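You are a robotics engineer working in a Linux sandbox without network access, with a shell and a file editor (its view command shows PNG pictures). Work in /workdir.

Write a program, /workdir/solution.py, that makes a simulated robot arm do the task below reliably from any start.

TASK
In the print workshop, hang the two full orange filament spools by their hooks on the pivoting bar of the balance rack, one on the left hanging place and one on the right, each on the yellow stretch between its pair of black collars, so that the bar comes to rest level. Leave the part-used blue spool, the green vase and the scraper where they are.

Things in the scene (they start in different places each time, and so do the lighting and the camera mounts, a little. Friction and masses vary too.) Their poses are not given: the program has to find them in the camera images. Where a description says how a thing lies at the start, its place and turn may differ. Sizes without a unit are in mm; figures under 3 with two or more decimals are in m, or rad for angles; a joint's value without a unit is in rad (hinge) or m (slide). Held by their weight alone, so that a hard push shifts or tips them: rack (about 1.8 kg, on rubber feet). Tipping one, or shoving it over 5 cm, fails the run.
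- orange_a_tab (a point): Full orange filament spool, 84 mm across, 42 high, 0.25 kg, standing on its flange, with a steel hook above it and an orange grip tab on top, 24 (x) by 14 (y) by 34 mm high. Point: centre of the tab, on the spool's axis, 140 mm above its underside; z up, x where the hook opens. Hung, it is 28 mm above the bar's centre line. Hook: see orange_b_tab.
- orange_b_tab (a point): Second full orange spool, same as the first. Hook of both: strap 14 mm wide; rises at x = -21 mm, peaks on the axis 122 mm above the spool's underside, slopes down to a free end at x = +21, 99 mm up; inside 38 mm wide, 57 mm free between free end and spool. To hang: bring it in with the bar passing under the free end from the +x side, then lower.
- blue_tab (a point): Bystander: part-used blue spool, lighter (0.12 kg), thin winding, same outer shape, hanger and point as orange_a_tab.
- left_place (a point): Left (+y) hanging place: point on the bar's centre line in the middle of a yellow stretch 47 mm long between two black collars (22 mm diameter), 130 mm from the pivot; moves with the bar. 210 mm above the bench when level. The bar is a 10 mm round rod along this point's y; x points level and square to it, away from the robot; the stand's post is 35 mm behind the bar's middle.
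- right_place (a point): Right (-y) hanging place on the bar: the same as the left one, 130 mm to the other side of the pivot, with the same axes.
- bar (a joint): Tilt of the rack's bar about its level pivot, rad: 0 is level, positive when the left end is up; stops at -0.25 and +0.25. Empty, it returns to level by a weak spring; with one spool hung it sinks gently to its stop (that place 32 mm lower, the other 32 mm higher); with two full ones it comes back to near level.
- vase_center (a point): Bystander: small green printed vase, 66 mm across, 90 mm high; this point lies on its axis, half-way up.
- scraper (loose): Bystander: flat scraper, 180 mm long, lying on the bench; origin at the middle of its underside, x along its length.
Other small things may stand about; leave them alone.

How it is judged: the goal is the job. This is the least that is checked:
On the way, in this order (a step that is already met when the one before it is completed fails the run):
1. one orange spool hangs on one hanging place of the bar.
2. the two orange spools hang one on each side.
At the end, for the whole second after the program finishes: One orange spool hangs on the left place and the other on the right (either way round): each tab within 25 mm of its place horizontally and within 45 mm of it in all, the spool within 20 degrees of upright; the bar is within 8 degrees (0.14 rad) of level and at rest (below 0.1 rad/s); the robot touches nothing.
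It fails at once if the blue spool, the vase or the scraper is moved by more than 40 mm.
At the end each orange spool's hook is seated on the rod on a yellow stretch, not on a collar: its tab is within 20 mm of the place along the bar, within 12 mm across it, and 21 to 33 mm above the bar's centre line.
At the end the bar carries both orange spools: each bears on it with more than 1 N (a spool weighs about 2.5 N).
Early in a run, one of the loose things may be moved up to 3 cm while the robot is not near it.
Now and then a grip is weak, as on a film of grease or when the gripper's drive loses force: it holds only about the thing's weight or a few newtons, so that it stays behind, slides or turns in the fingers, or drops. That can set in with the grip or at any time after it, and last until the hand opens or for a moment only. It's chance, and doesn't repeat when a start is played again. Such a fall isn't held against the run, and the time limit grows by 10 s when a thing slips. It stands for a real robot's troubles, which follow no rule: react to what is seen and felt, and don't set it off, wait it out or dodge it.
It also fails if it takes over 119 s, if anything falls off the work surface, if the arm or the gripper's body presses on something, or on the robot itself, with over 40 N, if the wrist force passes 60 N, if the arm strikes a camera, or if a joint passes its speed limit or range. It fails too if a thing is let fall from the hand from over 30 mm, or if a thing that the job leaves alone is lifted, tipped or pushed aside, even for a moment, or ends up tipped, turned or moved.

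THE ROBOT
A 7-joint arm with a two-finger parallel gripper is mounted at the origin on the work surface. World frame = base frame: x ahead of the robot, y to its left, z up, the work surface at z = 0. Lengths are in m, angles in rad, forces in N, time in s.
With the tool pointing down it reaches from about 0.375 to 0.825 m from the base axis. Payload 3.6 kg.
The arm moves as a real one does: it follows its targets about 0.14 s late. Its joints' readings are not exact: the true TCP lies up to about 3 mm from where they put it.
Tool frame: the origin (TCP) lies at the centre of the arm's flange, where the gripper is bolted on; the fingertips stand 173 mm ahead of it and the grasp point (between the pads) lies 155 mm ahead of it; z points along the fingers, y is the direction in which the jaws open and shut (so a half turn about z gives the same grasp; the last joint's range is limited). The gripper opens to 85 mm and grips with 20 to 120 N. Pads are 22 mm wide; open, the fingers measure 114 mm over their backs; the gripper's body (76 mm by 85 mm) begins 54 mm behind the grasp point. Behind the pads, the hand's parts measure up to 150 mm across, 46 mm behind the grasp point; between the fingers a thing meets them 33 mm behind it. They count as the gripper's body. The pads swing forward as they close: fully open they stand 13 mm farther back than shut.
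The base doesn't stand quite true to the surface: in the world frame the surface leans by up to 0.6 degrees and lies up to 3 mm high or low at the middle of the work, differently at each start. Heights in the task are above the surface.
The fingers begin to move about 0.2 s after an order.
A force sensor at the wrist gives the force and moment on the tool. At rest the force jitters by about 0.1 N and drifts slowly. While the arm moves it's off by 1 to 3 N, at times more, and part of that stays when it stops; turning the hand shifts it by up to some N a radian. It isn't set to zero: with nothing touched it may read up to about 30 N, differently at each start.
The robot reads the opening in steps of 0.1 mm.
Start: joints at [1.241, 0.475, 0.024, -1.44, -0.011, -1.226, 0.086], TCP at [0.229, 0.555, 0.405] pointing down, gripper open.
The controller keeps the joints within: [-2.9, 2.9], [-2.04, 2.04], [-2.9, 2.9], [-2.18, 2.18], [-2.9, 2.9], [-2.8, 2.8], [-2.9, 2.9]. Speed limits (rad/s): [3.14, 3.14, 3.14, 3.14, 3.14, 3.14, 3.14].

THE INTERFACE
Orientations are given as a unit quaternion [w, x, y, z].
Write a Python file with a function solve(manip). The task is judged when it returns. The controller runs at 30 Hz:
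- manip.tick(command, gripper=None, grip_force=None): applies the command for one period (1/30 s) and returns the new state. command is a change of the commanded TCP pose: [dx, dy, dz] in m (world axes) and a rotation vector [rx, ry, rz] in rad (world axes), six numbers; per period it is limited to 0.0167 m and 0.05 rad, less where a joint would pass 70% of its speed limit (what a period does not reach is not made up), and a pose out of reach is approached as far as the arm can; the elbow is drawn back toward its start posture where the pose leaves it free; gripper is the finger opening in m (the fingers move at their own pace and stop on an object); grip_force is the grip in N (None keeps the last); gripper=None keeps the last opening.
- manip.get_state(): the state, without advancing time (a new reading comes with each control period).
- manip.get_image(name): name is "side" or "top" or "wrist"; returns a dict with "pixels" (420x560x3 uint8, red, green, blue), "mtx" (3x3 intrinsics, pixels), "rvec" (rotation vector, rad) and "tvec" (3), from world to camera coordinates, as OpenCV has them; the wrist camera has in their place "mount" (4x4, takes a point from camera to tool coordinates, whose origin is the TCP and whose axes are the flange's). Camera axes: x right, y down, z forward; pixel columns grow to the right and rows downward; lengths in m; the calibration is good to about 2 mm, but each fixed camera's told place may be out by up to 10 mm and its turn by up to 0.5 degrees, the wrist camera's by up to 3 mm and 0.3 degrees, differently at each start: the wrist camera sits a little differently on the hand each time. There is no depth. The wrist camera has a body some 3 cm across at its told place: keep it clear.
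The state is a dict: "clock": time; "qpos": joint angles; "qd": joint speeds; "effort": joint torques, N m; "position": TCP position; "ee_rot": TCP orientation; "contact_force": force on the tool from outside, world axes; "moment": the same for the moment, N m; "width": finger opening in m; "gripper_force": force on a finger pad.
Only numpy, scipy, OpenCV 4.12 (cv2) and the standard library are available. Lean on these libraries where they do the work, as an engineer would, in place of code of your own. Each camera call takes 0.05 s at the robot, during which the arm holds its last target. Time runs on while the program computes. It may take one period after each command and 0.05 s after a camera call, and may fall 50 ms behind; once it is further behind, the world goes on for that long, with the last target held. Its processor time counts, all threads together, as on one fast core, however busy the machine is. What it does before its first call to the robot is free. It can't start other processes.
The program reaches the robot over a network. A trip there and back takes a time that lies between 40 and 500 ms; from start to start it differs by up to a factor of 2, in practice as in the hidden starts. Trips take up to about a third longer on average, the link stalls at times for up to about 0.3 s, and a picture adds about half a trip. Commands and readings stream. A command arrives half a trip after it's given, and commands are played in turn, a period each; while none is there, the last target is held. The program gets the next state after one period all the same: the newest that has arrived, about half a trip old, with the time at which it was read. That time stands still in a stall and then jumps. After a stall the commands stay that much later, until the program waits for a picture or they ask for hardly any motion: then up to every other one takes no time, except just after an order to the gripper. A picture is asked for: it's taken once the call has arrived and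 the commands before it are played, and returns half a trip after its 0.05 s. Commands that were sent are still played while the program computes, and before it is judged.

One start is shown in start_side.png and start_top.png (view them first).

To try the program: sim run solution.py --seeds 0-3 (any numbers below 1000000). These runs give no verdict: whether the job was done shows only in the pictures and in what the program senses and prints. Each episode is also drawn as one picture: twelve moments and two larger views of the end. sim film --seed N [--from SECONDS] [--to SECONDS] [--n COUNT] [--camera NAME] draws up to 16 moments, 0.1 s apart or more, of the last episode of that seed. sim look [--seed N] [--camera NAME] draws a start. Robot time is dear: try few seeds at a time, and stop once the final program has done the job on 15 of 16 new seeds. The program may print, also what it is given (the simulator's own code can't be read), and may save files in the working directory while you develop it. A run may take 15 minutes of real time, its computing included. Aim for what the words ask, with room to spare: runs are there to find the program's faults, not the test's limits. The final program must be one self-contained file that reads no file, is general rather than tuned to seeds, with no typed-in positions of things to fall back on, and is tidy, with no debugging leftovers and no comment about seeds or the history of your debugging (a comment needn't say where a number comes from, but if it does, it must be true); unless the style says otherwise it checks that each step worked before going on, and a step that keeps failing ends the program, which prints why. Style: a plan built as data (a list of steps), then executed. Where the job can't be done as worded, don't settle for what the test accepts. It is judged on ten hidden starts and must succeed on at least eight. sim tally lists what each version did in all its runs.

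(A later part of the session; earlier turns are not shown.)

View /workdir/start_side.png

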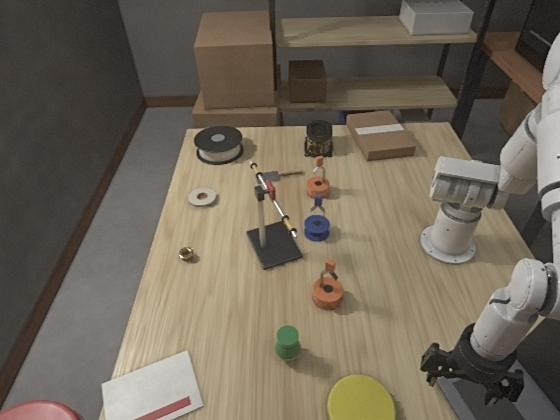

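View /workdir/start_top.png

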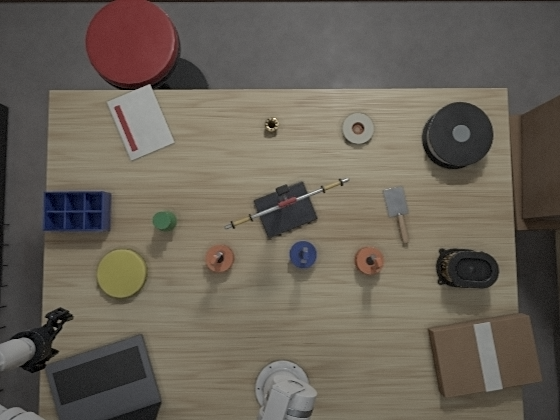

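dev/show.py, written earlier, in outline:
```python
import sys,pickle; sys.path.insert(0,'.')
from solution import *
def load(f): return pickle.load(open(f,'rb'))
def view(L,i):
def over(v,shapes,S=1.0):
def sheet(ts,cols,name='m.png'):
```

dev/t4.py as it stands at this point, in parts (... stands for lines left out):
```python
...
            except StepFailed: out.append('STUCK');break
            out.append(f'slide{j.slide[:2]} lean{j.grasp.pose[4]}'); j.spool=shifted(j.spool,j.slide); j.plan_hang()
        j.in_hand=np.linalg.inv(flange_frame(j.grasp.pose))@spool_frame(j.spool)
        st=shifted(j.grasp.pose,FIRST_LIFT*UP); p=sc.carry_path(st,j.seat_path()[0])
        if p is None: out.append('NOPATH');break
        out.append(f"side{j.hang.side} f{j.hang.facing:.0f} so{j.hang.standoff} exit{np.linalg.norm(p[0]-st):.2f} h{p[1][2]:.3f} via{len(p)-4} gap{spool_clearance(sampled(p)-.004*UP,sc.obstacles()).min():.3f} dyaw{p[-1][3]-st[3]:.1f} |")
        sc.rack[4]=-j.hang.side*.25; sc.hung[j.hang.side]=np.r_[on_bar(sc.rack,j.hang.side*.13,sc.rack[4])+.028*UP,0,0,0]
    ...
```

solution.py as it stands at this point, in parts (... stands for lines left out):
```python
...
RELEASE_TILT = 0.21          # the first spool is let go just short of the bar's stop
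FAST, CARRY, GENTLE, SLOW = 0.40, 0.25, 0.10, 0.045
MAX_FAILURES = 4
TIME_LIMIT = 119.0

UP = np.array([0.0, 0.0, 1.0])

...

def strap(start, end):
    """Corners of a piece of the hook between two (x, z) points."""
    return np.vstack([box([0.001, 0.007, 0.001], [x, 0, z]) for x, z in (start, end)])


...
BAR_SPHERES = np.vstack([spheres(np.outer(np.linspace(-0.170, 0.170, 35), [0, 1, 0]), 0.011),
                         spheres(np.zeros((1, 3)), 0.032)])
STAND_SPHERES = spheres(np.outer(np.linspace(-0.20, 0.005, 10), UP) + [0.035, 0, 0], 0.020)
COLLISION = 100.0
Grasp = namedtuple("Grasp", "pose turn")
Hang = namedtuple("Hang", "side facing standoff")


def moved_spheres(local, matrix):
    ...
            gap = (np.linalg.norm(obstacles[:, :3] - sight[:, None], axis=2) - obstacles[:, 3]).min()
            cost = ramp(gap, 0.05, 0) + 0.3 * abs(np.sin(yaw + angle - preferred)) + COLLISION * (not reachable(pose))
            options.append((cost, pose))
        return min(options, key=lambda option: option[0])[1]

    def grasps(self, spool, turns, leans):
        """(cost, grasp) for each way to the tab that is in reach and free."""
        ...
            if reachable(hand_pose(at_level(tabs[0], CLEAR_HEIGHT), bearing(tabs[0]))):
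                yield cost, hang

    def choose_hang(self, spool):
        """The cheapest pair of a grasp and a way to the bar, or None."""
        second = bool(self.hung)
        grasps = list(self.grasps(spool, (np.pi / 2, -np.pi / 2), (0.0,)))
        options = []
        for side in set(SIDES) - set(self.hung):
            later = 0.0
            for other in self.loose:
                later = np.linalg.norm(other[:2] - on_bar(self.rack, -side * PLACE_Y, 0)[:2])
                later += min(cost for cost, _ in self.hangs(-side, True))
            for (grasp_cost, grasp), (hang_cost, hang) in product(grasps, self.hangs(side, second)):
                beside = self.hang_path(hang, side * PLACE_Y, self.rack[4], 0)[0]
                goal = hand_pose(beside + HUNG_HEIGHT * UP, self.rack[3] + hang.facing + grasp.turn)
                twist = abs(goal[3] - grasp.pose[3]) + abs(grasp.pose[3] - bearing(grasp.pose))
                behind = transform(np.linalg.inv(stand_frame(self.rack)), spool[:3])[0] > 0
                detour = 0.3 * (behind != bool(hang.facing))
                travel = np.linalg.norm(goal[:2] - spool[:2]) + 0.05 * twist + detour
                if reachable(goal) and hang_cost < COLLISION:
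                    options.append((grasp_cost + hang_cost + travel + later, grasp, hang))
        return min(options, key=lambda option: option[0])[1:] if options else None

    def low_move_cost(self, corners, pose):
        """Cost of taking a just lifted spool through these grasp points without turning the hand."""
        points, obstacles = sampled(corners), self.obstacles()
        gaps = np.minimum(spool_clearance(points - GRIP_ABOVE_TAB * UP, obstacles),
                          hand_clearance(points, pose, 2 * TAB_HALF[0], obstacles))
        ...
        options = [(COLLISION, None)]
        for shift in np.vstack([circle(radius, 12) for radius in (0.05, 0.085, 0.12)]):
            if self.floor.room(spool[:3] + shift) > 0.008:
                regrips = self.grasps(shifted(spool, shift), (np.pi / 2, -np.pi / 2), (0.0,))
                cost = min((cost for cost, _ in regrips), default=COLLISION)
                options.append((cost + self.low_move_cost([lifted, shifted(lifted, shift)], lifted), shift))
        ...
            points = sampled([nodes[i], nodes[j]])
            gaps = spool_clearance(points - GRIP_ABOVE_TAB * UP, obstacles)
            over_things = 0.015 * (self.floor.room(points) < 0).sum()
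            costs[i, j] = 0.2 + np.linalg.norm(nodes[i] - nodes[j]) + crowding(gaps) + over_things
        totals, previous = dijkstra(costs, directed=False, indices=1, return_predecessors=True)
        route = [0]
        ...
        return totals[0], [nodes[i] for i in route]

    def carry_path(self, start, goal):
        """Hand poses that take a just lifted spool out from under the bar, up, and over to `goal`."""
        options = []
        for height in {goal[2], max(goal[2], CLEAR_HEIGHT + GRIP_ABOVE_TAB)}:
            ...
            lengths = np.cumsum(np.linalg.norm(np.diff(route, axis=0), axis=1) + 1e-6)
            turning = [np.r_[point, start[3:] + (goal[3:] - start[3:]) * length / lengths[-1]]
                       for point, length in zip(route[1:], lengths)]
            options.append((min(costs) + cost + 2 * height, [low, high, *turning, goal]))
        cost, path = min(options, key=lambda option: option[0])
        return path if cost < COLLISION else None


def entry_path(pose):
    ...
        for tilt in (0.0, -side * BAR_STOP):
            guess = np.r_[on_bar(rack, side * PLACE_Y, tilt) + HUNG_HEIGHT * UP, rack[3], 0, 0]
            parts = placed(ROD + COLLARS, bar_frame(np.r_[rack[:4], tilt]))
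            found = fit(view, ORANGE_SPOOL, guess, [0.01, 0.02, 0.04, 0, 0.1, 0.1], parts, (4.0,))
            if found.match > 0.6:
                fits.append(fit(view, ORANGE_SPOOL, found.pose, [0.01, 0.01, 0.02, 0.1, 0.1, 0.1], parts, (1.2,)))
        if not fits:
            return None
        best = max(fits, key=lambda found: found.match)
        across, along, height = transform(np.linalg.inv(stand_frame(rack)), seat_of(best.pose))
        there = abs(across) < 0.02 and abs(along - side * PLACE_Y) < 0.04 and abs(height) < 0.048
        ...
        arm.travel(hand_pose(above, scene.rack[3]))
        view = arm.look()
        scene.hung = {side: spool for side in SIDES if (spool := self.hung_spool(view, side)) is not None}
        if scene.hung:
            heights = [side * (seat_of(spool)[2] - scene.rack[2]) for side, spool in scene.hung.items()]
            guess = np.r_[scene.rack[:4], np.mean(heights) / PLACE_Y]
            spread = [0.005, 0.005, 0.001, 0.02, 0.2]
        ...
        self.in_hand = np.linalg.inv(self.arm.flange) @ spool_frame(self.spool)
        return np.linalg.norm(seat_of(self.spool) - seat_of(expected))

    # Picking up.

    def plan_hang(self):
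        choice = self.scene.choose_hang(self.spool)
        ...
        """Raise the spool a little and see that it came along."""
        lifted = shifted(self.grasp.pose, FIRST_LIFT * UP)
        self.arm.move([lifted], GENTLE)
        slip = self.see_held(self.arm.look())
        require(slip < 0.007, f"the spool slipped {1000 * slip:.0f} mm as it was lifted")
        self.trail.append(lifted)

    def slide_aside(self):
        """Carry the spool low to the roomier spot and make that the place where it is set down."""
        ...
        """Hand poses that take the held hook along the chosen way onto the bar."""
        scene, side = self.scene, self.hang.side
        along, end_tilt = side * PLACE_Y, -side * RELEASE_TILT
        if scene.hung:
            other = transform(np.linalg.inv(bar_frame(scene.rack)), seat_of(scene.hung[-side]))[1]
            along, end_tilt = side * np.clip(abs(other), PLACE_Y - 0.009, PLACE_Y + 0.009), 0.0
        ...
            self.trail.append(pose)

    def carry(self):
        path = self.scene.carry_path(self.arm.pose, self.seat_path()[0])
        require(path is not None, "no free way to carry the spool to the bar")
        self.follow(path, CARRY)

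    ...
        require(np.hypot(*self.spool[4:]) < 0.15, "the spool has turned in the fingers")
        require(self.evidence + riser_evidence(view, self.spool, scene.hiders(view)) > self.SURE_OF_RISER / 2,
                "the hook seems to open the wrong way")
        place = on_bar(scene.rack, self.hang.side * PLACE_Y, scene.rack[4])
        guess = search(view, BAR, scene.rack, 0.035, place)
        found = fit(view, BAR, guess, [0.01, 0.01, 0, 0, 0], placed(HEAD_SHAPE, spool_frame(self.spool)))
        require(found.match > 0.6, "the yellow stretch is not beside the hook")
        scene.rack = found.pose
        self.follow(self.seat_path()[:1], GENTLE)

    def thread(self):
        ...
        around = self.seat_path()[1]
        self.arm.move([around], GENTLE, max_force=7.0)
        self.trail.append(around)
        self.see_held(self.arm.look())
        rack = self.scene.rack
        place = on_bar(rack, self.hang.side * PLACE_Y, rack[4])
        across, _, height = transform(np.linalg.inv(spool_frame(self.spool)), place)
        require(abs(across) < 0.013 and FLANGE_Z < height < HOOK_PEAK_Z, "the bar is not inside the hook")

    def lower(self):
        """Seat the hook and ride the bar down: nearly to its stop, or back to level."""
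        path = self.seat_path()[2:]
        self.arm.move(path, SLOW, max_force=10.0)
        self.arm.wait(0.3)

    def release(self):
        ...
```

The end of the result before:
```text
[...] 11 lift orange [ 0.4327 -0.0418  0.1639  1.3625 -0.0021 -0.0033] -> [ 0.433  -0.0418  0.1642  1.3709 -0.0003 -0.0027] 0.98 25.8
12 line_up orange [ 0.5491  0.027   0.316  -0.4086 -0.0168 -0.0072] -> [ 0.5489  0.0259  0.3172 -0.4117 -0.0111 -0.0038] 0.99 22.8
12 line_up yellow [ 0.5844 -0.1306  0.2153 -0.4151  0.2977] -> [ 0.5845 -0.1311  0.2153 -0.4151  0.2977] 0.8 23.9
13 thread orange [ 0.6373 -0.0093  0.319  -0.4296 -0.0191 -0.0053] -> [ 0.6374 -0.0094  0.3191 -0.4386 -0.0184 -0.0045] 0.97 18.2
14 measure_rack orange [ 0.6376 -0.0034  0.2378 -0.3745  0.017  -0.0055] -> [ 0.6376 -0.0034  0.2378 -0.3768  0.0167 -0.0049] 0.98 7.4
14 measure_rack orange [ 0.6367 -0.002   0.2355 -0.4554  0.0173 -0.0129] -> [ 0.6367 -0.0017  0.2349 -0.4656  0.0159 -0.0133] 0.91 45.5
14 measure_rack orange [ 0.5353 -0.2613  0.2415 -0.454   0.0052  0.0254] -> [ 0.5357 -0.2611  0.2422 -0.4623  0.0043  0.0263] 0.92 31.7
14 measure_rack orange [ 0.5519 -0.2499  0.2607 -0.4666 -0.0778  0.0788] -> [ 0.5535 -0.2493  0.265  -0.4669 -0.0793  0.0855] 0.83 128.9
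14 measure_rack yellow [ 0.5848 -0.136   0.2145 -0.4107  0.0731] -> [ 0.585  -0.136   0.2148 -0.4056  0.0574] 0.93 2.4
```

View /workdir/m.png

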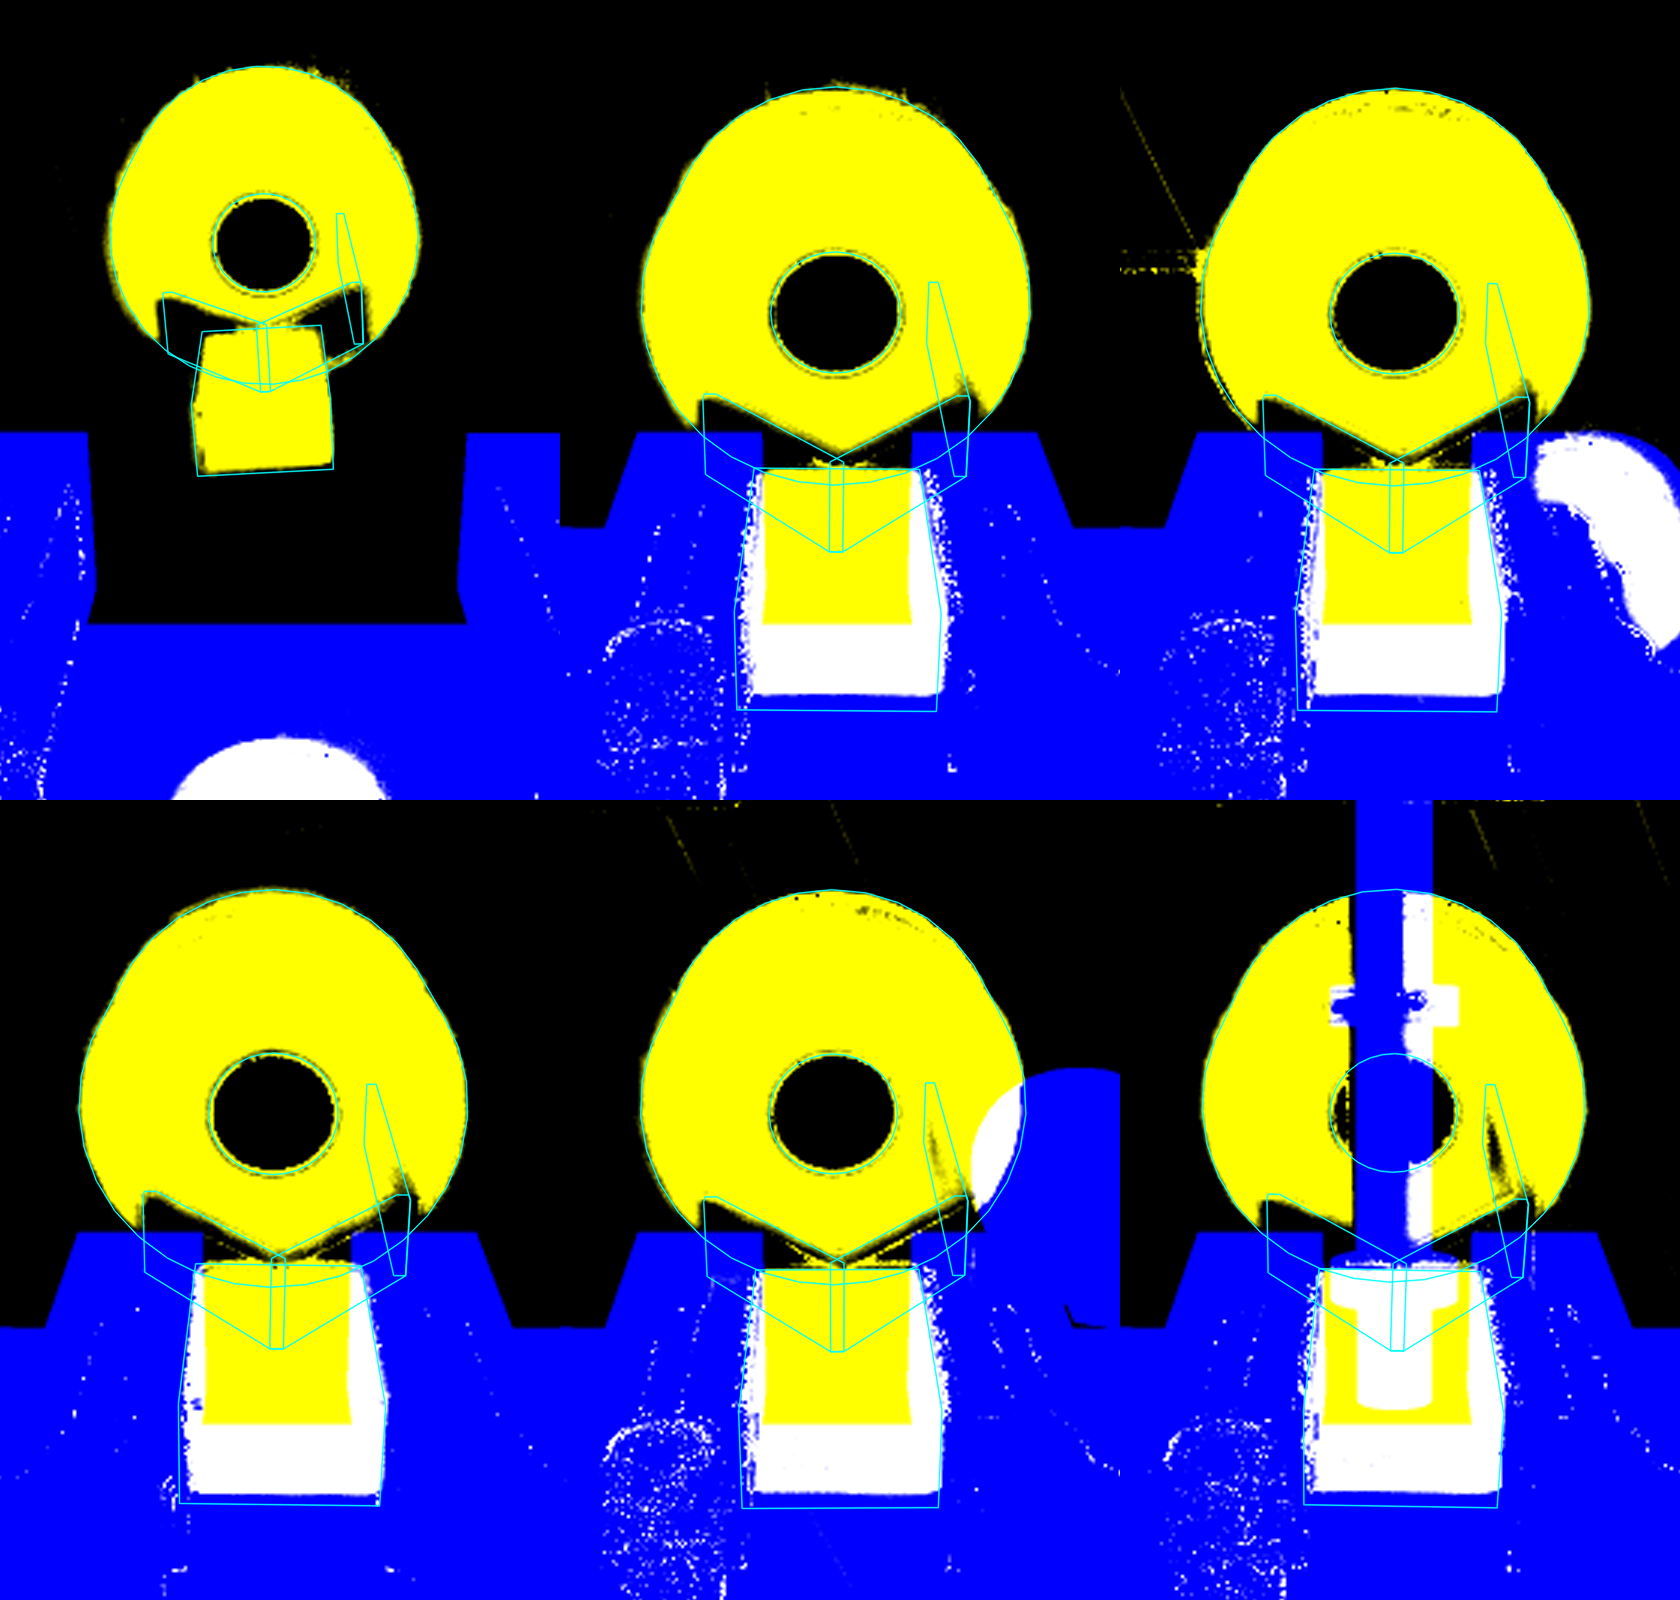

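```bash
cd /workdir; python3 - <<'E'
s=open('solution.py').read()
s=s.replace("box([0.001, 0.007, 0.001], [x, 0, z])","box([0.0015, 0.007, 0.0015], [x, 0, z])")
open('solution.py','w').write(s)
import sys; sys.path.insert(0,'dev')
from show import *
L=load('dev/d/r214523438_95485.pkl')
rack=fit(view(L,1),BAR,np.array([.585,-.135,.21,-.4,0]),[.02,.02,.005,.1,.005]).pose; print(rack)
ts=[]
for i in (7,14,16,17,19,20,22,23,24):
    v=view(L,i); hung={}
    for side in (1,-1):
        if i==7 and side==1: continue
        tilt=.25 if i==7 else 0
        g=np.r_[on_bar(rack,side*.13,tilt)+.028*UP,rack[3],0,0]
        parts=placed(ROD+COLLARS,bar_frame(np.r_[rack[:4],tilt]))
        g=search(v,ORANGE_SPOOL,g,.02)
        f=fit(v,ORANGE_SPOOL,g,[.01,.02,.02,.1,.1,.1],parts); hung[side]=f.pose
        print('   ',side,transform(np.linalg.inv(stand_frame(rack)),seat_of(f.pose))*1000,f.pose[3:],round(float(f.match),2),round(f.cost))
    heads=[p for s in hung.values() for p in placed(HEAD_SHAPE,spool_frame(s))]
    f=fit(v,BAR,np.r_[rack[:4],tilt],[.005,.005,0,0,.2],heads)
    print(i,np.mean([s*(seat_of(p)[2]-rack[2]) for s,p in hung.items()])/.13,f.pose,round(f.cost,1), fit(v,BAR,np.r_[rack[:4],tilt],[.005,.005,.003,.03,.2],heads).pose)
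    if i in (7,14,24): ts.append(over(v,draw_bar(f.pose,v)+[p for s in hung.values() for p in draw_spool(s,v)],3)[350:850])
sheet(ts,1)
E
```

View /workdir/m.png

```text
[ 0.5841 -0.1346  0.2126 -0.3904 -0.0001]
    -1 [  -0.0098 -131.3965  -34.6975] [-0.4511  0.0661  0.0177] 0.97 9
7 0.2669041981088168 [ 0.5861 -0.1322  0.2126 -0.3904  0.2355] 2.5 [ 0.5858 -0.1329  0.2125 -0.3988  0.2547]
    1 [ -1.0348 143.0184  -4.114 ] [-0.3612  0.0131 -0.0105] 0.98 7
    -1 [   1.3119 -137.2792   -2.3345] [-0.4584  0.0111  0.0175] 0.97 13
14 -0.006844262490604119 [ 0.5846 -0.1347  0.2126 -0.3904  0.0156] 0.6 [ 0.5848 -0.1341  0.2124 -0.3842 -0.0026]
    1 [ -0.7477 141.2985  -2.4798] [-0.3617  0.014  -0.0077] 0.98 8
    -1 [   1.0472 -138.7616   -2.1719] [-0.463   0.0114  0.0176] 0.97 13
16 -0.001184469251241297 [ 0.584  -0.1354  0.2126 -0.3904  0.0131] 0.8 [ 0.5843 -0.1352  0.2131 -0.3862  0.0021]
    1 [ -1.0751 142.5789  -5.4063] [-0.3558  0.0091 -0.0126] 0.98 7
    -1 [   0.7696 -139.4365   -4.1338] [-0.4638  0.0154  0.0155] 0.97 12
17 -0.004894357904309767 [ 0.5845 -0.1359  0.2126 -0.3904  0.0139] 0.9 [ 0.5847 -0.1352  0.2124 -0.3819 -0.0095]
    1 [ -1.3396 143.1261  -3.1626] [-0.3609  0.0133 -0.0094] 0.98 8
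    -1 [   0.8207 -137.9557   -3.3949] [-0.455   0.0151  0.0146] 0.97 11
19 0.000893481753322058 [ 0.5844 -0.1344  0.2126 -0.3904  0.0201] 0.7 [ 0.5846 -0.1343  0.2129 -0.3885  0.0149]
    1 [ -0.7841 142.1389  -4.6784] [-0.3556  0.0113 -0.0107] 0.98 7
    -1 [  -0.0403 -140.4292   -6.0259] [-0.4571  0.0204  0.0104] 0.97 10
20 0.0051827570680637374 [ 0.5845 -0.1358  0.2126 -0.3904  0.0121] 0.9 [ 0.5847 -0.1352  0.2125 -0.3814 -0.0119]
    1 [ -1.3035 143.0198  -2.7771] [-0.3567  0.0147 -0.0084] 0.98 8
    -1 [   0.8522 -137.7646   -3.1382] [-0.46    0.0137  0.0151] 0.97 13
22 0.001389075925079936 [ 0.5843 -0.1344  0.2126 -0.3904  0.0206] 0.7 [ 0.5845 -0.1342  0.213  -0.3875  0.0123]
    1 [ -0.7245 141.9678  -4.428 ] [-0.3586  0.0116 -0.0105] 0.98 7
    -1 [   0.8809 -139.2601   -3.7691] [-0.4596  0.0153  0.0159] 0.97 12
23 -0.002534018628851429 [ 0.5845 -0.1357  0.2126 -0.3904  0.0126] 0.8 [ 0.5848 -0.1351  0.2127 -0.3828 -0.0099]
    1 [ -0.6914 141.6969  -4.079 ] [-0.3562  0.0131 -0.0084] 0.98 7
    -1 [   0.7518 -139.3197   -3.8824] [-0.4582  0.014   0.0166] 0.97 12
24 -0.000755873049463319 [ 0.5844 -0.1358  0.2126 -0.3904  0.0119] 0.6 [ 0.5845 -0.1354  0.2127 -0.3858  0.0003]
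```

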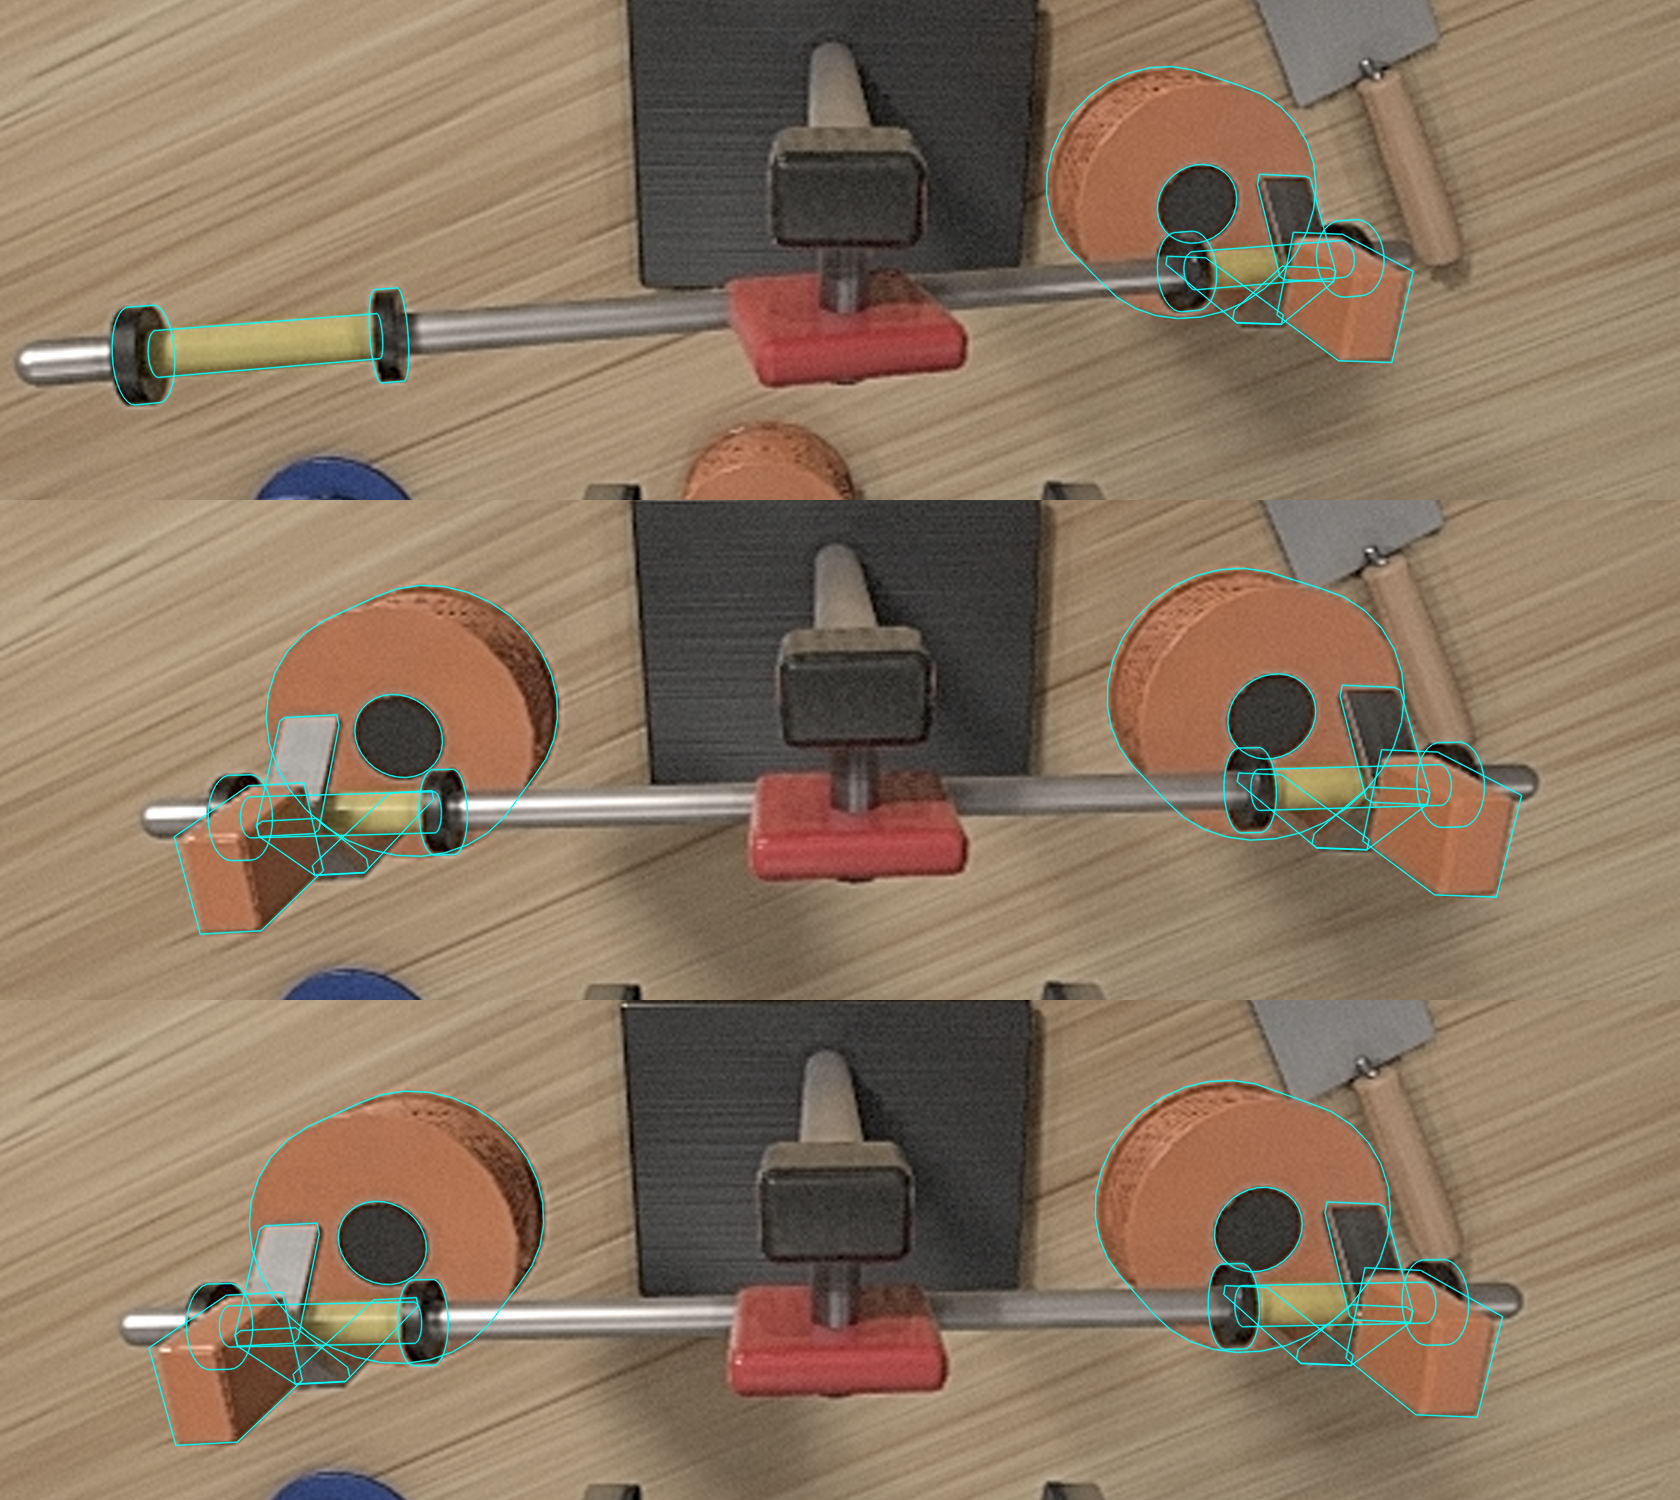

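```bash
cd /workdir; python3 - <<'E'
s=open('solution.py').read()
def rep(a,b):
    global s
    assert s.count(a)==1,(s.count(a),a); s=s.replace(a,b)
def between(a,b,new):
    global s
    i=s.index(a); j=s.index(b,i); s=s[:i]+new+s[j:]
rep("TIME_LIMIT = 119.0\n","")
between("    def choose_hang(","    def low_move_cost(",'''    def choose_hang(self, spool):
        """The cheapest pair of a grasp and a way to the bar, or None."""
        grasps = list(self.grasps(spool, HANGING_TURNS, (0.0,)))
        options = []
        for side in set(SIDES) - set(self.hung):
            later = 0.0
            for other in self.loose:
                later = np.linalg.norm(other[:2] - on_bar(self.rack, -side * PLACE_Y, 0)[:2])
                later += min(cost for cost, _ in self.hangs(-side, True))
            for (grasp_cost, grasp), (hang_cost, hang) in product(grasps, self.hangs(side, bool(self.hung))):
                beside = self.hang_path(hang, side * PLACE_Y, self.rack[4], 0)[0]
                goal = hand_pose(beside + (HUNG_HEIGHT + GRIP_ABOVE_TAB) * UP, self.rack[3] + hang.facing + grasp.turn)
                twist = abs(goal[3] - grasp.pose[3]) + abs(grasp.pose[3] - bearing(grasp.pose))
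                if reachable(goal) and hang_cost < COLLISION:
                    options.append((grasp_cost + hang_cost + 0.05 * twist + later, grasp, hang, goal))
        best_cost, best = np.inf, None
        for cost, grasp, hang, goal in sorted(options, key=lambda option: option[0]):
            if cost + np.linalg.norm(goal[:2] - spool[:2]) + LEG_COST < best_cost:
                carry_cost, _ = self.carry_path(shifted(grasp.pose, FIRST_LIFT * UP), goal)
                if carry_cost < COLLISION and cost + carry_cost < best_cost:
                    best_cost, best = cost + carry_cost, (grasp, hang)
        return best

''')
rep("(np.pi / 2, -np.pi / 2), (0.0,))\n                cost","HANGING_TURNS, (0.0,))\n                cost")
rep("COLLISION = 100.0\n","COLLISION = 100.0\nLEG_COST = 0.2                           # for stopping and starting again\nHANGING_TURNS = (np.pi / 2, -np.pi / 2)  # jaws across the bar: they centre the hook and miss the collars\n")
rep("costs[i, j] = 0.2 + np","costs[i, j] = LEG_COST + np")
rep('"""Hand poses that take a just lifted spool out','"""(cost, hand poses) that take a just lifted spool out')
rep("cost + 2 * height, [low","cost + 2 * (height - goal[2]), [low")
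rep("""        cost, path = min(options, key=lambda option: option[0])
        return path if cost < COLLISION else None
""","""        return min(options, key=lambda option: option[0])
""")
rep("""        path = self.scene.carry_path(self.arm.pose, self.seat_path()[0])
        require(path is not None,""","""        cost, path = self.scene.carry_path(self.arm.pose, self.seat_path()[0])
        require(cost < COLLISION,""")
between("            found = fit(view, ORANGE_SPOOL, guess, [0.01, 0.02, 0.04, 0,","        best = max(fits","""            guess = search(view, ORANGE_SPOOL, guess, 0.02)
            fits.append(fit(view, ORANGE_SPOOL, guess, [0.01, 0.02, 0.02, 0.1, 0.1, 0.1], parts))
""")
between("        if scene.hung:\n            heights","        heads = [","""        if not scene.hung:
            guess = search(view, BAR, np.r_[scene.rack[:4], 0.0], 0.04, scene.rack[:3])
            spread = [0.02, 0.02, 0.005, 0.1, 0.005]
        elif len(scene.hung) == 1:
            guess = np.r_[scene.rack[:4], -sum(scene.hung) * BAR_STOP]
            spread = [0.005, 0.005, 0.002, 0.02, 0]
        else:
            guess = np.r_[scene.rack[:4], (scene.hung[1][2] - scene.hung[-1][2]) / (2 * PLACE_Y)]
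            spread = [0.005, 0.005, 0.002, 0.02, 0.03]
""")
rep("""        place = on_bar(scene.rack, self.hang.side * PLACE_Y, scene.rack[4])
        guess = search(view, BAR, scene.rack, 0.035, place)
        found = fit(view, BAR, guess, [0.01, 0.01, 0, 0, 0], placed(HEAD_SHAPE, spool_frame(self.spool)))
        require(found.match > 0.6, "the yellow stretch is not beside the hook")
        scene.rack = found.pose
""","""        self.see_place(view, 0.035)
""")
rep("""    # Picking up.
""",'''    def see_place(self, view, reach):
        """Measure the hanging place next to the held hook, and return its point."""
        scene, along = self.scene, self.hang.side * PLACE_Y
        guess = scene.rack
        if reach:
            guess = search(view, BAR, guess, reach, on_bar(guess, along, guess[4]))
        found = fit(view, BAR, guess, [0.01, 0.01, 0, 0, 0], placed(HEAD_SHAPE, spool_frame(self.spool)))
        require(found.match > 0.5, "the yellow stretch is not by the hook")
        scene.rack = found.pose
        return on_bar(scene.rack, along, scene.rack[4])

    # Picking up.
''')
rep("""        self.see_held(self.arm.look())
        rack = self.scene.rack
        place = on_bar(rack, self.hang.side * PLACE_Y, rack[4])
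""","""        view = self.arm.look()
        self.see_held(view)
        place = self.see_place(view, 0)
""")
rep("""        path = self.seat_path()[2:]
        self.arm.move(path, SLOW, max_force=10.0)
""","""        _, on, *down = self.seat_path()[1:]
        self.arm.move([shifted(on, 0.015 * UP), on, *down], SLOW, max_force=10.0)
""")
rep("_, on, *down = self.seat_path()[1:]","on, *down = self.seat_path()[2:]")
open('solution.py','w').write(s)
t=open('dev/t4.py').read().replace("p=sc.carry_path(st,j.seat_path()[0])","c,p=sc.carry_path(st,j.seat_path()[0])").replace("if p is None","if c>=100")
open('dev/t4.py','w').write(t)
E
python3 dev/t4.py | grep -E "gap0.0[012]|f3|STUCK|NOP|slide"; python3 dev/mk.py; time sim run dev/run.py --seeds 1-4
```

View /workdir/m.png

```text
3 3 side1 f0 so0.07 exit0.00 h0.278 via0 gap0.033 dyaw-2.3 | side-1 f3 so0.1 exit0.00 h0.310 via3 gap0.047 dyaw0.2 | 0.78
11 3 side-1 f3 so0.1 exit0.00 h0.278 via0 gap0.037 dyaw1.4 | side1 f0 so0.1 exit0.00 h0.310 via0 gap0.055 dyaw1.5 | 0.38
12 3 slide[-0.05  0.  ] lean-0.45 side-1 f0 so0.1 exit0.00 h0.278 via0 gap0.052 dyaw-2.7 | side1 f0 so0.1 exit0.00 h0.310 via0 gap0.055 dyaw-0.7 | 0.47
13 3 side-1 f0 so0.1 exit0.00 h0.278 via0 gap0.056 dyaw1.3 | side1 f0 so0.07 exit0.00 h0.329 via0 gap0.018 dyaw0.6 | 0.77
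15 3 side-1 f0 so0.1 exit0.00 h0.278 via0 gap0.056 dyaw-0.8 | side1 f0 so0.07 exit0.00 h0.329 via0 gap0.011 dyaw-0.6 | 0.57
16 3 slide[0.043 0.025] lean0.0 side1 f3 so0.1 exit0.00 h0.278 via0 gap0.052 dyaw2.9 | side-1 f0 so0.1 exit0.00 h0.310 via0 gap0.047 dyaw1.2 | 1.0
18 3 side1 f0 so0.1 exit0.00 h0.278 via0 gap0.021 dyaw-1.2 | side-1 f0 so0.1 exit0.00 h0.310 via0 gap0.042 dyaw-1.0 | 1.75
21 3 side1 f0 so0.1 exit0.00 h0.278 via0 gap0.038 dyaw-0.6 | side-1 f3 so0.1 exit0.00 h0.310 via2 gap0.055 dyaw-2.5 | 0.54
24 3 side-1 f0 so0.07 exit0.00 h0.278 via0 gap0.026 dyaw-0.6 | side1 f0 so0.07 exit0.00 h0.310 via0 gap0.031 dyaw0.9 | 0.78
27 3 slide[0.043 0.025] lean0.8 side1 f3 so0.1 exit0.00 h0.278 via0 gap0.056 dyaw-1.2 | side-1 f0 so0.1 exit0.00 h0.310 via0 gap0.055 dyaw-0.4 | 0.47
30 3 side1 f3 so0.1 exit0.00 h0.278 via0 gap0.046 dyaw1.2 | side-1 f0 so0.1 exit0.00 h0.310 via0 gap0.055 dyaw3.0 | 0.59
32 3 side-1 f0 so0.07 exit0.00 h0.278 via0 gap0.025 dyaw0.2 | side1 f0 so0.1 exit0.00 h0.310 via0 gap0.055 dyaw-1.9 | 0.39
seed 1: ran (60.91 s, 1.6 s of it while the program computed)
  peaks (forces smoothed over 0.04 s; joint_speed as a share of its limit): {'wrist_N': 7.84, 'joint_speed': 0.36}
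  printed:
      0.0 measure_rack rack [ 0.6514  0.0461  0.2084 -0.224   0.0003] 
      4.6 inspect [ 0.4616 -0.1337  0.1396 -2.8232 -0.014  -0.0161] ev 291
      7.0 plan_hang Hang(side=-1, facing=0.0, standoff=0.1) turn 1.57
      7.0 approach [ 0.4632 -0.1336  0.1378 -2.745  -0.0035 -0.0063] ev 557
     10.6 grip w 0.0231 f 60.6
     12.9 lift inhand [ -1.9  -2.3 159.2] ypr [-2.75   0.007 -0.008]
     19.0 line_up inhand [ -1.   -2.  158.8] ypr [-0.23  -0.005 -0.007] rack [0.6491 0.0437]
     20.3 thread inhand [ -0.9  -1.9 159. ] ypr [-0.233 -0.007 -0.005]
     27.4 measure_rack rack [ 0.6521  0.048   0.2101 -0.2321  0.25  ] -1:[  -0.3 -147.6   -4.2] rp[0.07 0.03]
     30.7 inspect [0.4783 0.3154 0.1378 0.944  0.0244 0.0039] ev 210
     34.9 plan_hang Hang(side=1, facing=0.0, standoff=0.1) turn -1.57
     34.9 approach [0.4798 0.3194 0.1379 0.7528 0.0092 0.0086] ev 480
     38.8 grip w 0.0231 f 61.0
     41.2 lift inhand [ -0.4  -2.6 159. ] ypr [0.743 0.004 0.01 ]
     45.6 line_up inhand [ -1.3  -2.1 160.1] ypr [-0.232 -0.003  0.006] rack [0.6554 0.0512]
     46.9 thread inhand [ -0.8  -2.3 159.8] ypr [-0.234  0.004  0.008]
     54.1 measure_rack rack [ 0.6523  0.0498  0.2111 -0.2161  0.0035] 1:[ -3.5 147.5  -8.7] rp[-0.   -0.01] -1:[  -1.2 -148.    -7. ] rp[0.01 0.02]
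    Both spools hang; the bar rests 0.8 degrees off level.
    log dev/d/r214754460_21032.pkl
seed 2: ran (66.75 s, 2.23 s of it while the program computed)
  peaks (forces smoothed over 0.04 s; joint_speed as a share of its limit): {'wrist_N': 14.48, 'joint_speed': 0.36}
  printed:
      0.0 measure_rack rack [ 0.6641  0.0808  0.209   0.0067 -0.0007] 
      4.6 inspect [0.484  0.0939 0.1399 0.6128 0.0011 0.0009] ev 241
      6.6 plan_hang Hang(side=1, facing=0.0, standoff=0.1) turn -1.57
      6.6 approach [ 0.4828  0.0957  0.1376  0.7253  0.0011 -0.0021] ev 496
     10.5 grip w 0.0231 f 60.5
     12.8 lift inhand [ -1.   -0.1 159.4] ypr [ 0.744 -0.     0.002]
     16.6 line_up inhand [ -3.   -0.3 162.7] ypr [ 0.01  -0.007  0.003] rack [0.6686 0.0824]
     17.9 thread inhand [ -4.   -0.3 164.4] ypr [ 0.002 -0.012  0.006]
     25.1 measure_rack rack [ 0.6643  0.08    0.2109  0.012  -0.25  ] 1:[ -2.7 144.1  -7.8] rp[-0.07 -0.  ]
     28.3 inspect [ 0.4232  0.2223  0.1399  0.3452  0.0134 -0.0063] ev 424
     32.2 plan_hang Hang(side=-1, facing=0.0, standoff=0.1) turn 1.57
     32.2 approach [ 0.4262  0.2223  0.1364  0.3442  0.0106 -0.0008] ev 702
     36.5 grip w 0.0232 f 59.6
     38.8 lift inhand [ -0.1   1.2 158.4] ypr [0.356 0.008 0.004]
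     43.8 line_up inhand [ -0.1   1.3 158.3] ypr [0.027 0.006 0.008] rack [0.6639 0.0761]
     45.0 thread inhand [ -1.3   2.2 160.7] ypr [0.008 0.01  0.013]
     52.2 measure_rack rack [ 0.6643  0.078   0.211   0.0063 -0.0212] 1:[ -2.2 143.   -9.4] rp[-0.01  0.01] -1:[  -3.9 -144.9  -12.9] rp[0.   0.01]
    55.4 s, check_hung: the right hook is not seated on its yellow stretch
     59.0 measure_rack rack [ 0.6652  0.0809  0.2117  0.0071 -0.0149] 1:[ -2.5 143.1 -10.3] rp[-0.01  0.  ] -1:[  -2.5 -144.7  -10.1] rp[0.   0.01]
    Both spools hang; the bar rests -1.3 degrees off level.
    log dev/d/r214763642_13969.pkl
seed 3: ran (109.69 s, 3.56 s of it while the program computed)
  peaks (forces smoothed over 0.04 s; joint_speed as a share of its limit): {'wrist_N': 15.86, 'joint_speed': 0.37}
  printed:
      0.0 measure_rack rack [ 0.5863 -0.132   0.2097 -0.3771 -0.0022] 
      5.2 inspect [ 0.4713  0.0175  0.1402 -2.768  -0.0037 -0.0072] ev 153
      7.3 plan_hang Hang(side=1, facing=0.0, standoff=0.1) turn 1.57
      7.3 approach [ 0.4694  0.0166  0.1364 -2.6985  0.002   0.0083] ev 432
     11.7 grip w 0.0231 f 60.8
     14.0 lift inhand [ -1.6  -0.1 161. ] ypr [-2.684  0.008  0.006]
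     20.0 line_up inhand [ -0.5   0.3 157.4] ypr [-0.369  0.004  0.01 ] rack [ 0.5883 -0.1323]
     21.2 thread inhand [ -0.7   0.7 158.7] ypr [-0.373  0.003  0.015]
     28.4 measure_rack rack [ 0.5856 -0.1329  0.2107 -0.3716 -0.25  ] 1:[  0.4 141.1  -2.5] rp[-0.07  0.01]
     31.6 inspect [ 0.531   0.1441  0.1416  0.4191  0.007  -0.0162] ev 290
     35.7 plan_hang Hang(side=-1, facing=3.141592653589793, standoff=0.1) turn -1.57
     35.7 approach [ 0.5305  0.1452  0.1376  0.3743  0.0001 -0.0083] ev 571
     40.1 grip w 0.0231 f 61.0
    43.1 s, lift: the hand met a force of 16 N
     46.1 inspect [ 0.5308  0.1436  0.1409  0.4114  0.008  -0.0161] ev 297
     50.8 plan_hang Hang(side=-1, facing=3.141592653589793, standoff=0.1) turn -1.57
     50.8 approach [ 0.5307  0.145   0.1379  0.3751  0.0008 -0.0089] ev 584
     55.2 grip w 0.0240 f 7.4
    59.3 s, lift: the spool slipped 22 mm as it was lifted
     61.5 inspect [ 0.5291  0.1428  0.1411  0.4317  0.0054 -0.0137] ev 289
     66.2 plan_hang Hang(side=-1, facing=3.141592653589793, standoff=0.1) turn -1.57
     66.2 approach [ 0.5287  0.1438  0.1375  0.3815 -0.0008 -0.0089] ev 572
     70.6 grip w 0.0231 f 60.9
     73.0 lift inhand [ -1.4  -0.6 160.5] ypr [ 0.392 -0.004 -0.002]
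     83.2 line_up inhand [ -1.4  -0.6 160.5] ypr [ 2.78  -0.003 -0.002] rack [ 0.5823 -0.1369]
     84.7 thread inhand [ -1.5  -0.6 160.3] ypr [ 2.778 -0.001  0.   ]
     92.0 measure_rack rack [ 0.5878 -0.1315  0.2118 -0.3668 -0.0179] 1:[ -1.3 143.4  -7.3] rp[ 0.   -0.01] -1:[  -2.4 -143.7   -8.9] rp[0.01 0.02]
    97.2 s, check_level: the right hook is not seated on its yellow stretch
    101.3 measure_rack rack [ 0.5888 -0.131   0.2139 -0.3664 -0.0162] 1:[ -0.8 141.8  -5.9] rp[ 0.01 -0.01] -1:[  -2.2 -144.1   -9.3] rp[0.01 0.01]
    Both spools hang; the bar rests -0.8 degrees off level.
    log dev/d/r214827687_56179.pkl
seed 4: ran (95.02 s, 2.35 s of it while the program computed)
  peaks (forces smoothed over 0.04 s; joint_speed as a share of its limit): {'wrist_N': 8.22, 'joint_speed': 0.39}
  printed:
      0.0 measure_rack rack [0.6005 0.0467 0.2106 0.1752 0.0001] 
      4.6 inspect [ 0.4479  0.2747  0.1406 -0.0316 -0.0009  0.0147] ev 308
      7.1 plan_hang Hang(side=1, facing=0.0, standoff=0.1) turn 1.57
      7.1 approach [ 0.4462  0.2748  0.1389 -0.0742 -0.0067  0.0122] ev 584
     10.6 grip w 0.0232 f 60.3
     12.9 lift inhand [  0.2   0.3 158.9] ypr [-0.073 -0.008  0.01 ]
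    17.3 s, line_up: the yellow stretch is not by the hook
     22.4 inspect [ 0.448   0.2741  0.1397 -0.0109  0.0005  0.015 ] ev 296
     24.8 plan_hang Hang(side=1, facing=0.0, standoff=0.1) turn 1.57
     24.8 approach [ 0.4459  0.2744  0.1381 -0.0812 -0.0046  0.0117] ev 586
     28.3 grip w 0.0232 f 60.0
     30.5 lift inhand [  0.6   1.  157.9] ypr [-0.087 -0.011  0.017]
    35.0 s, line_up: the yellow stretch is not by the hook
     40.2 inspect [ 0.4471  0.2742  0.1392 -0.0164  0.0012  0.0127] ev 298
     42.6 plan_hang Hang(side=1, facing=0.0, standoff=0.1) turn 1.57
     42.6 approach [ 0.4455  0.2745  0.1376 -0.0801 -0.0035  0.0116] ev 579
     46.1 grip w 0.0232 f 59.9
     48.4 lift inhand [  0.7   1.1 157.8] ypr [-0.074 -0.01   0.018]
     52.0 line_up inhand [  0.8   1.3 157.6] ypr [ 0.181 -0.012  0.017] rack [0.6    0.0471]
     53.1 thread inhand [ -0.4   2.4 158.1] ypr [ 0.203 -0.002  0.029]
     60.1 measure_rack rack [ 0.6011  0.0443  0.2115  0.183  -0.25  ] 1:[  0.6 132.6  -2. ] rp[-0.08  0.03]
     63.2 inspect [ 0.4657 -0.2631  0.1417  2.5109 -0.0016 -0.0048] ev 392
     67.4 plan_hang Hang(side=-1, facing=0.0, standoff=0.1) turn -1.57
     67.4 approach [ 0.4658 -0.2592  0.1414  2.4239  0.0128 -0.007 ] ev 643
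     71.7 grip w 0.0232 f 59.5
     73.9 lift inhand [  1.1  -0.3 158.5] ypr [ 2.44   0.02  -0.004]
     79.8 line_up inhand [ -2.   -0.8 163.1] ypr [0.245 0.003 0.004] rack [0.5978 0.0398]
     81.2 thread inhand [ -3.5  -0.2 162.4] ypr [ 0.174 -0.013 -0.003]
     88.4 measure_rack rack [0.6021 0.0464 0.2131 0.1748 0.0276] 1:[ -1.7 137.1  -7.9] rp[0.01 0.01] -1:[  -1.5 -142.3   -6.8] rp[0.02 0.02]
    Both spools hang; the bar rests 1.2 degrees off level.
    log dev/d/r214794849_143265.pkl
seed 1 drawn, picture: /workdir/pics/film_6_1.png
seed 2 drawn, picture: /workdir/pics/film_6_2.png
seed 3 drawn, picture: /workdir/pics/film_6_3.png
seed 4 drawn, picture: /workdir/pics/film_6_4.png
4 run

real	2m35.761s
user	0m0.027s
sys	0m0.011s
```

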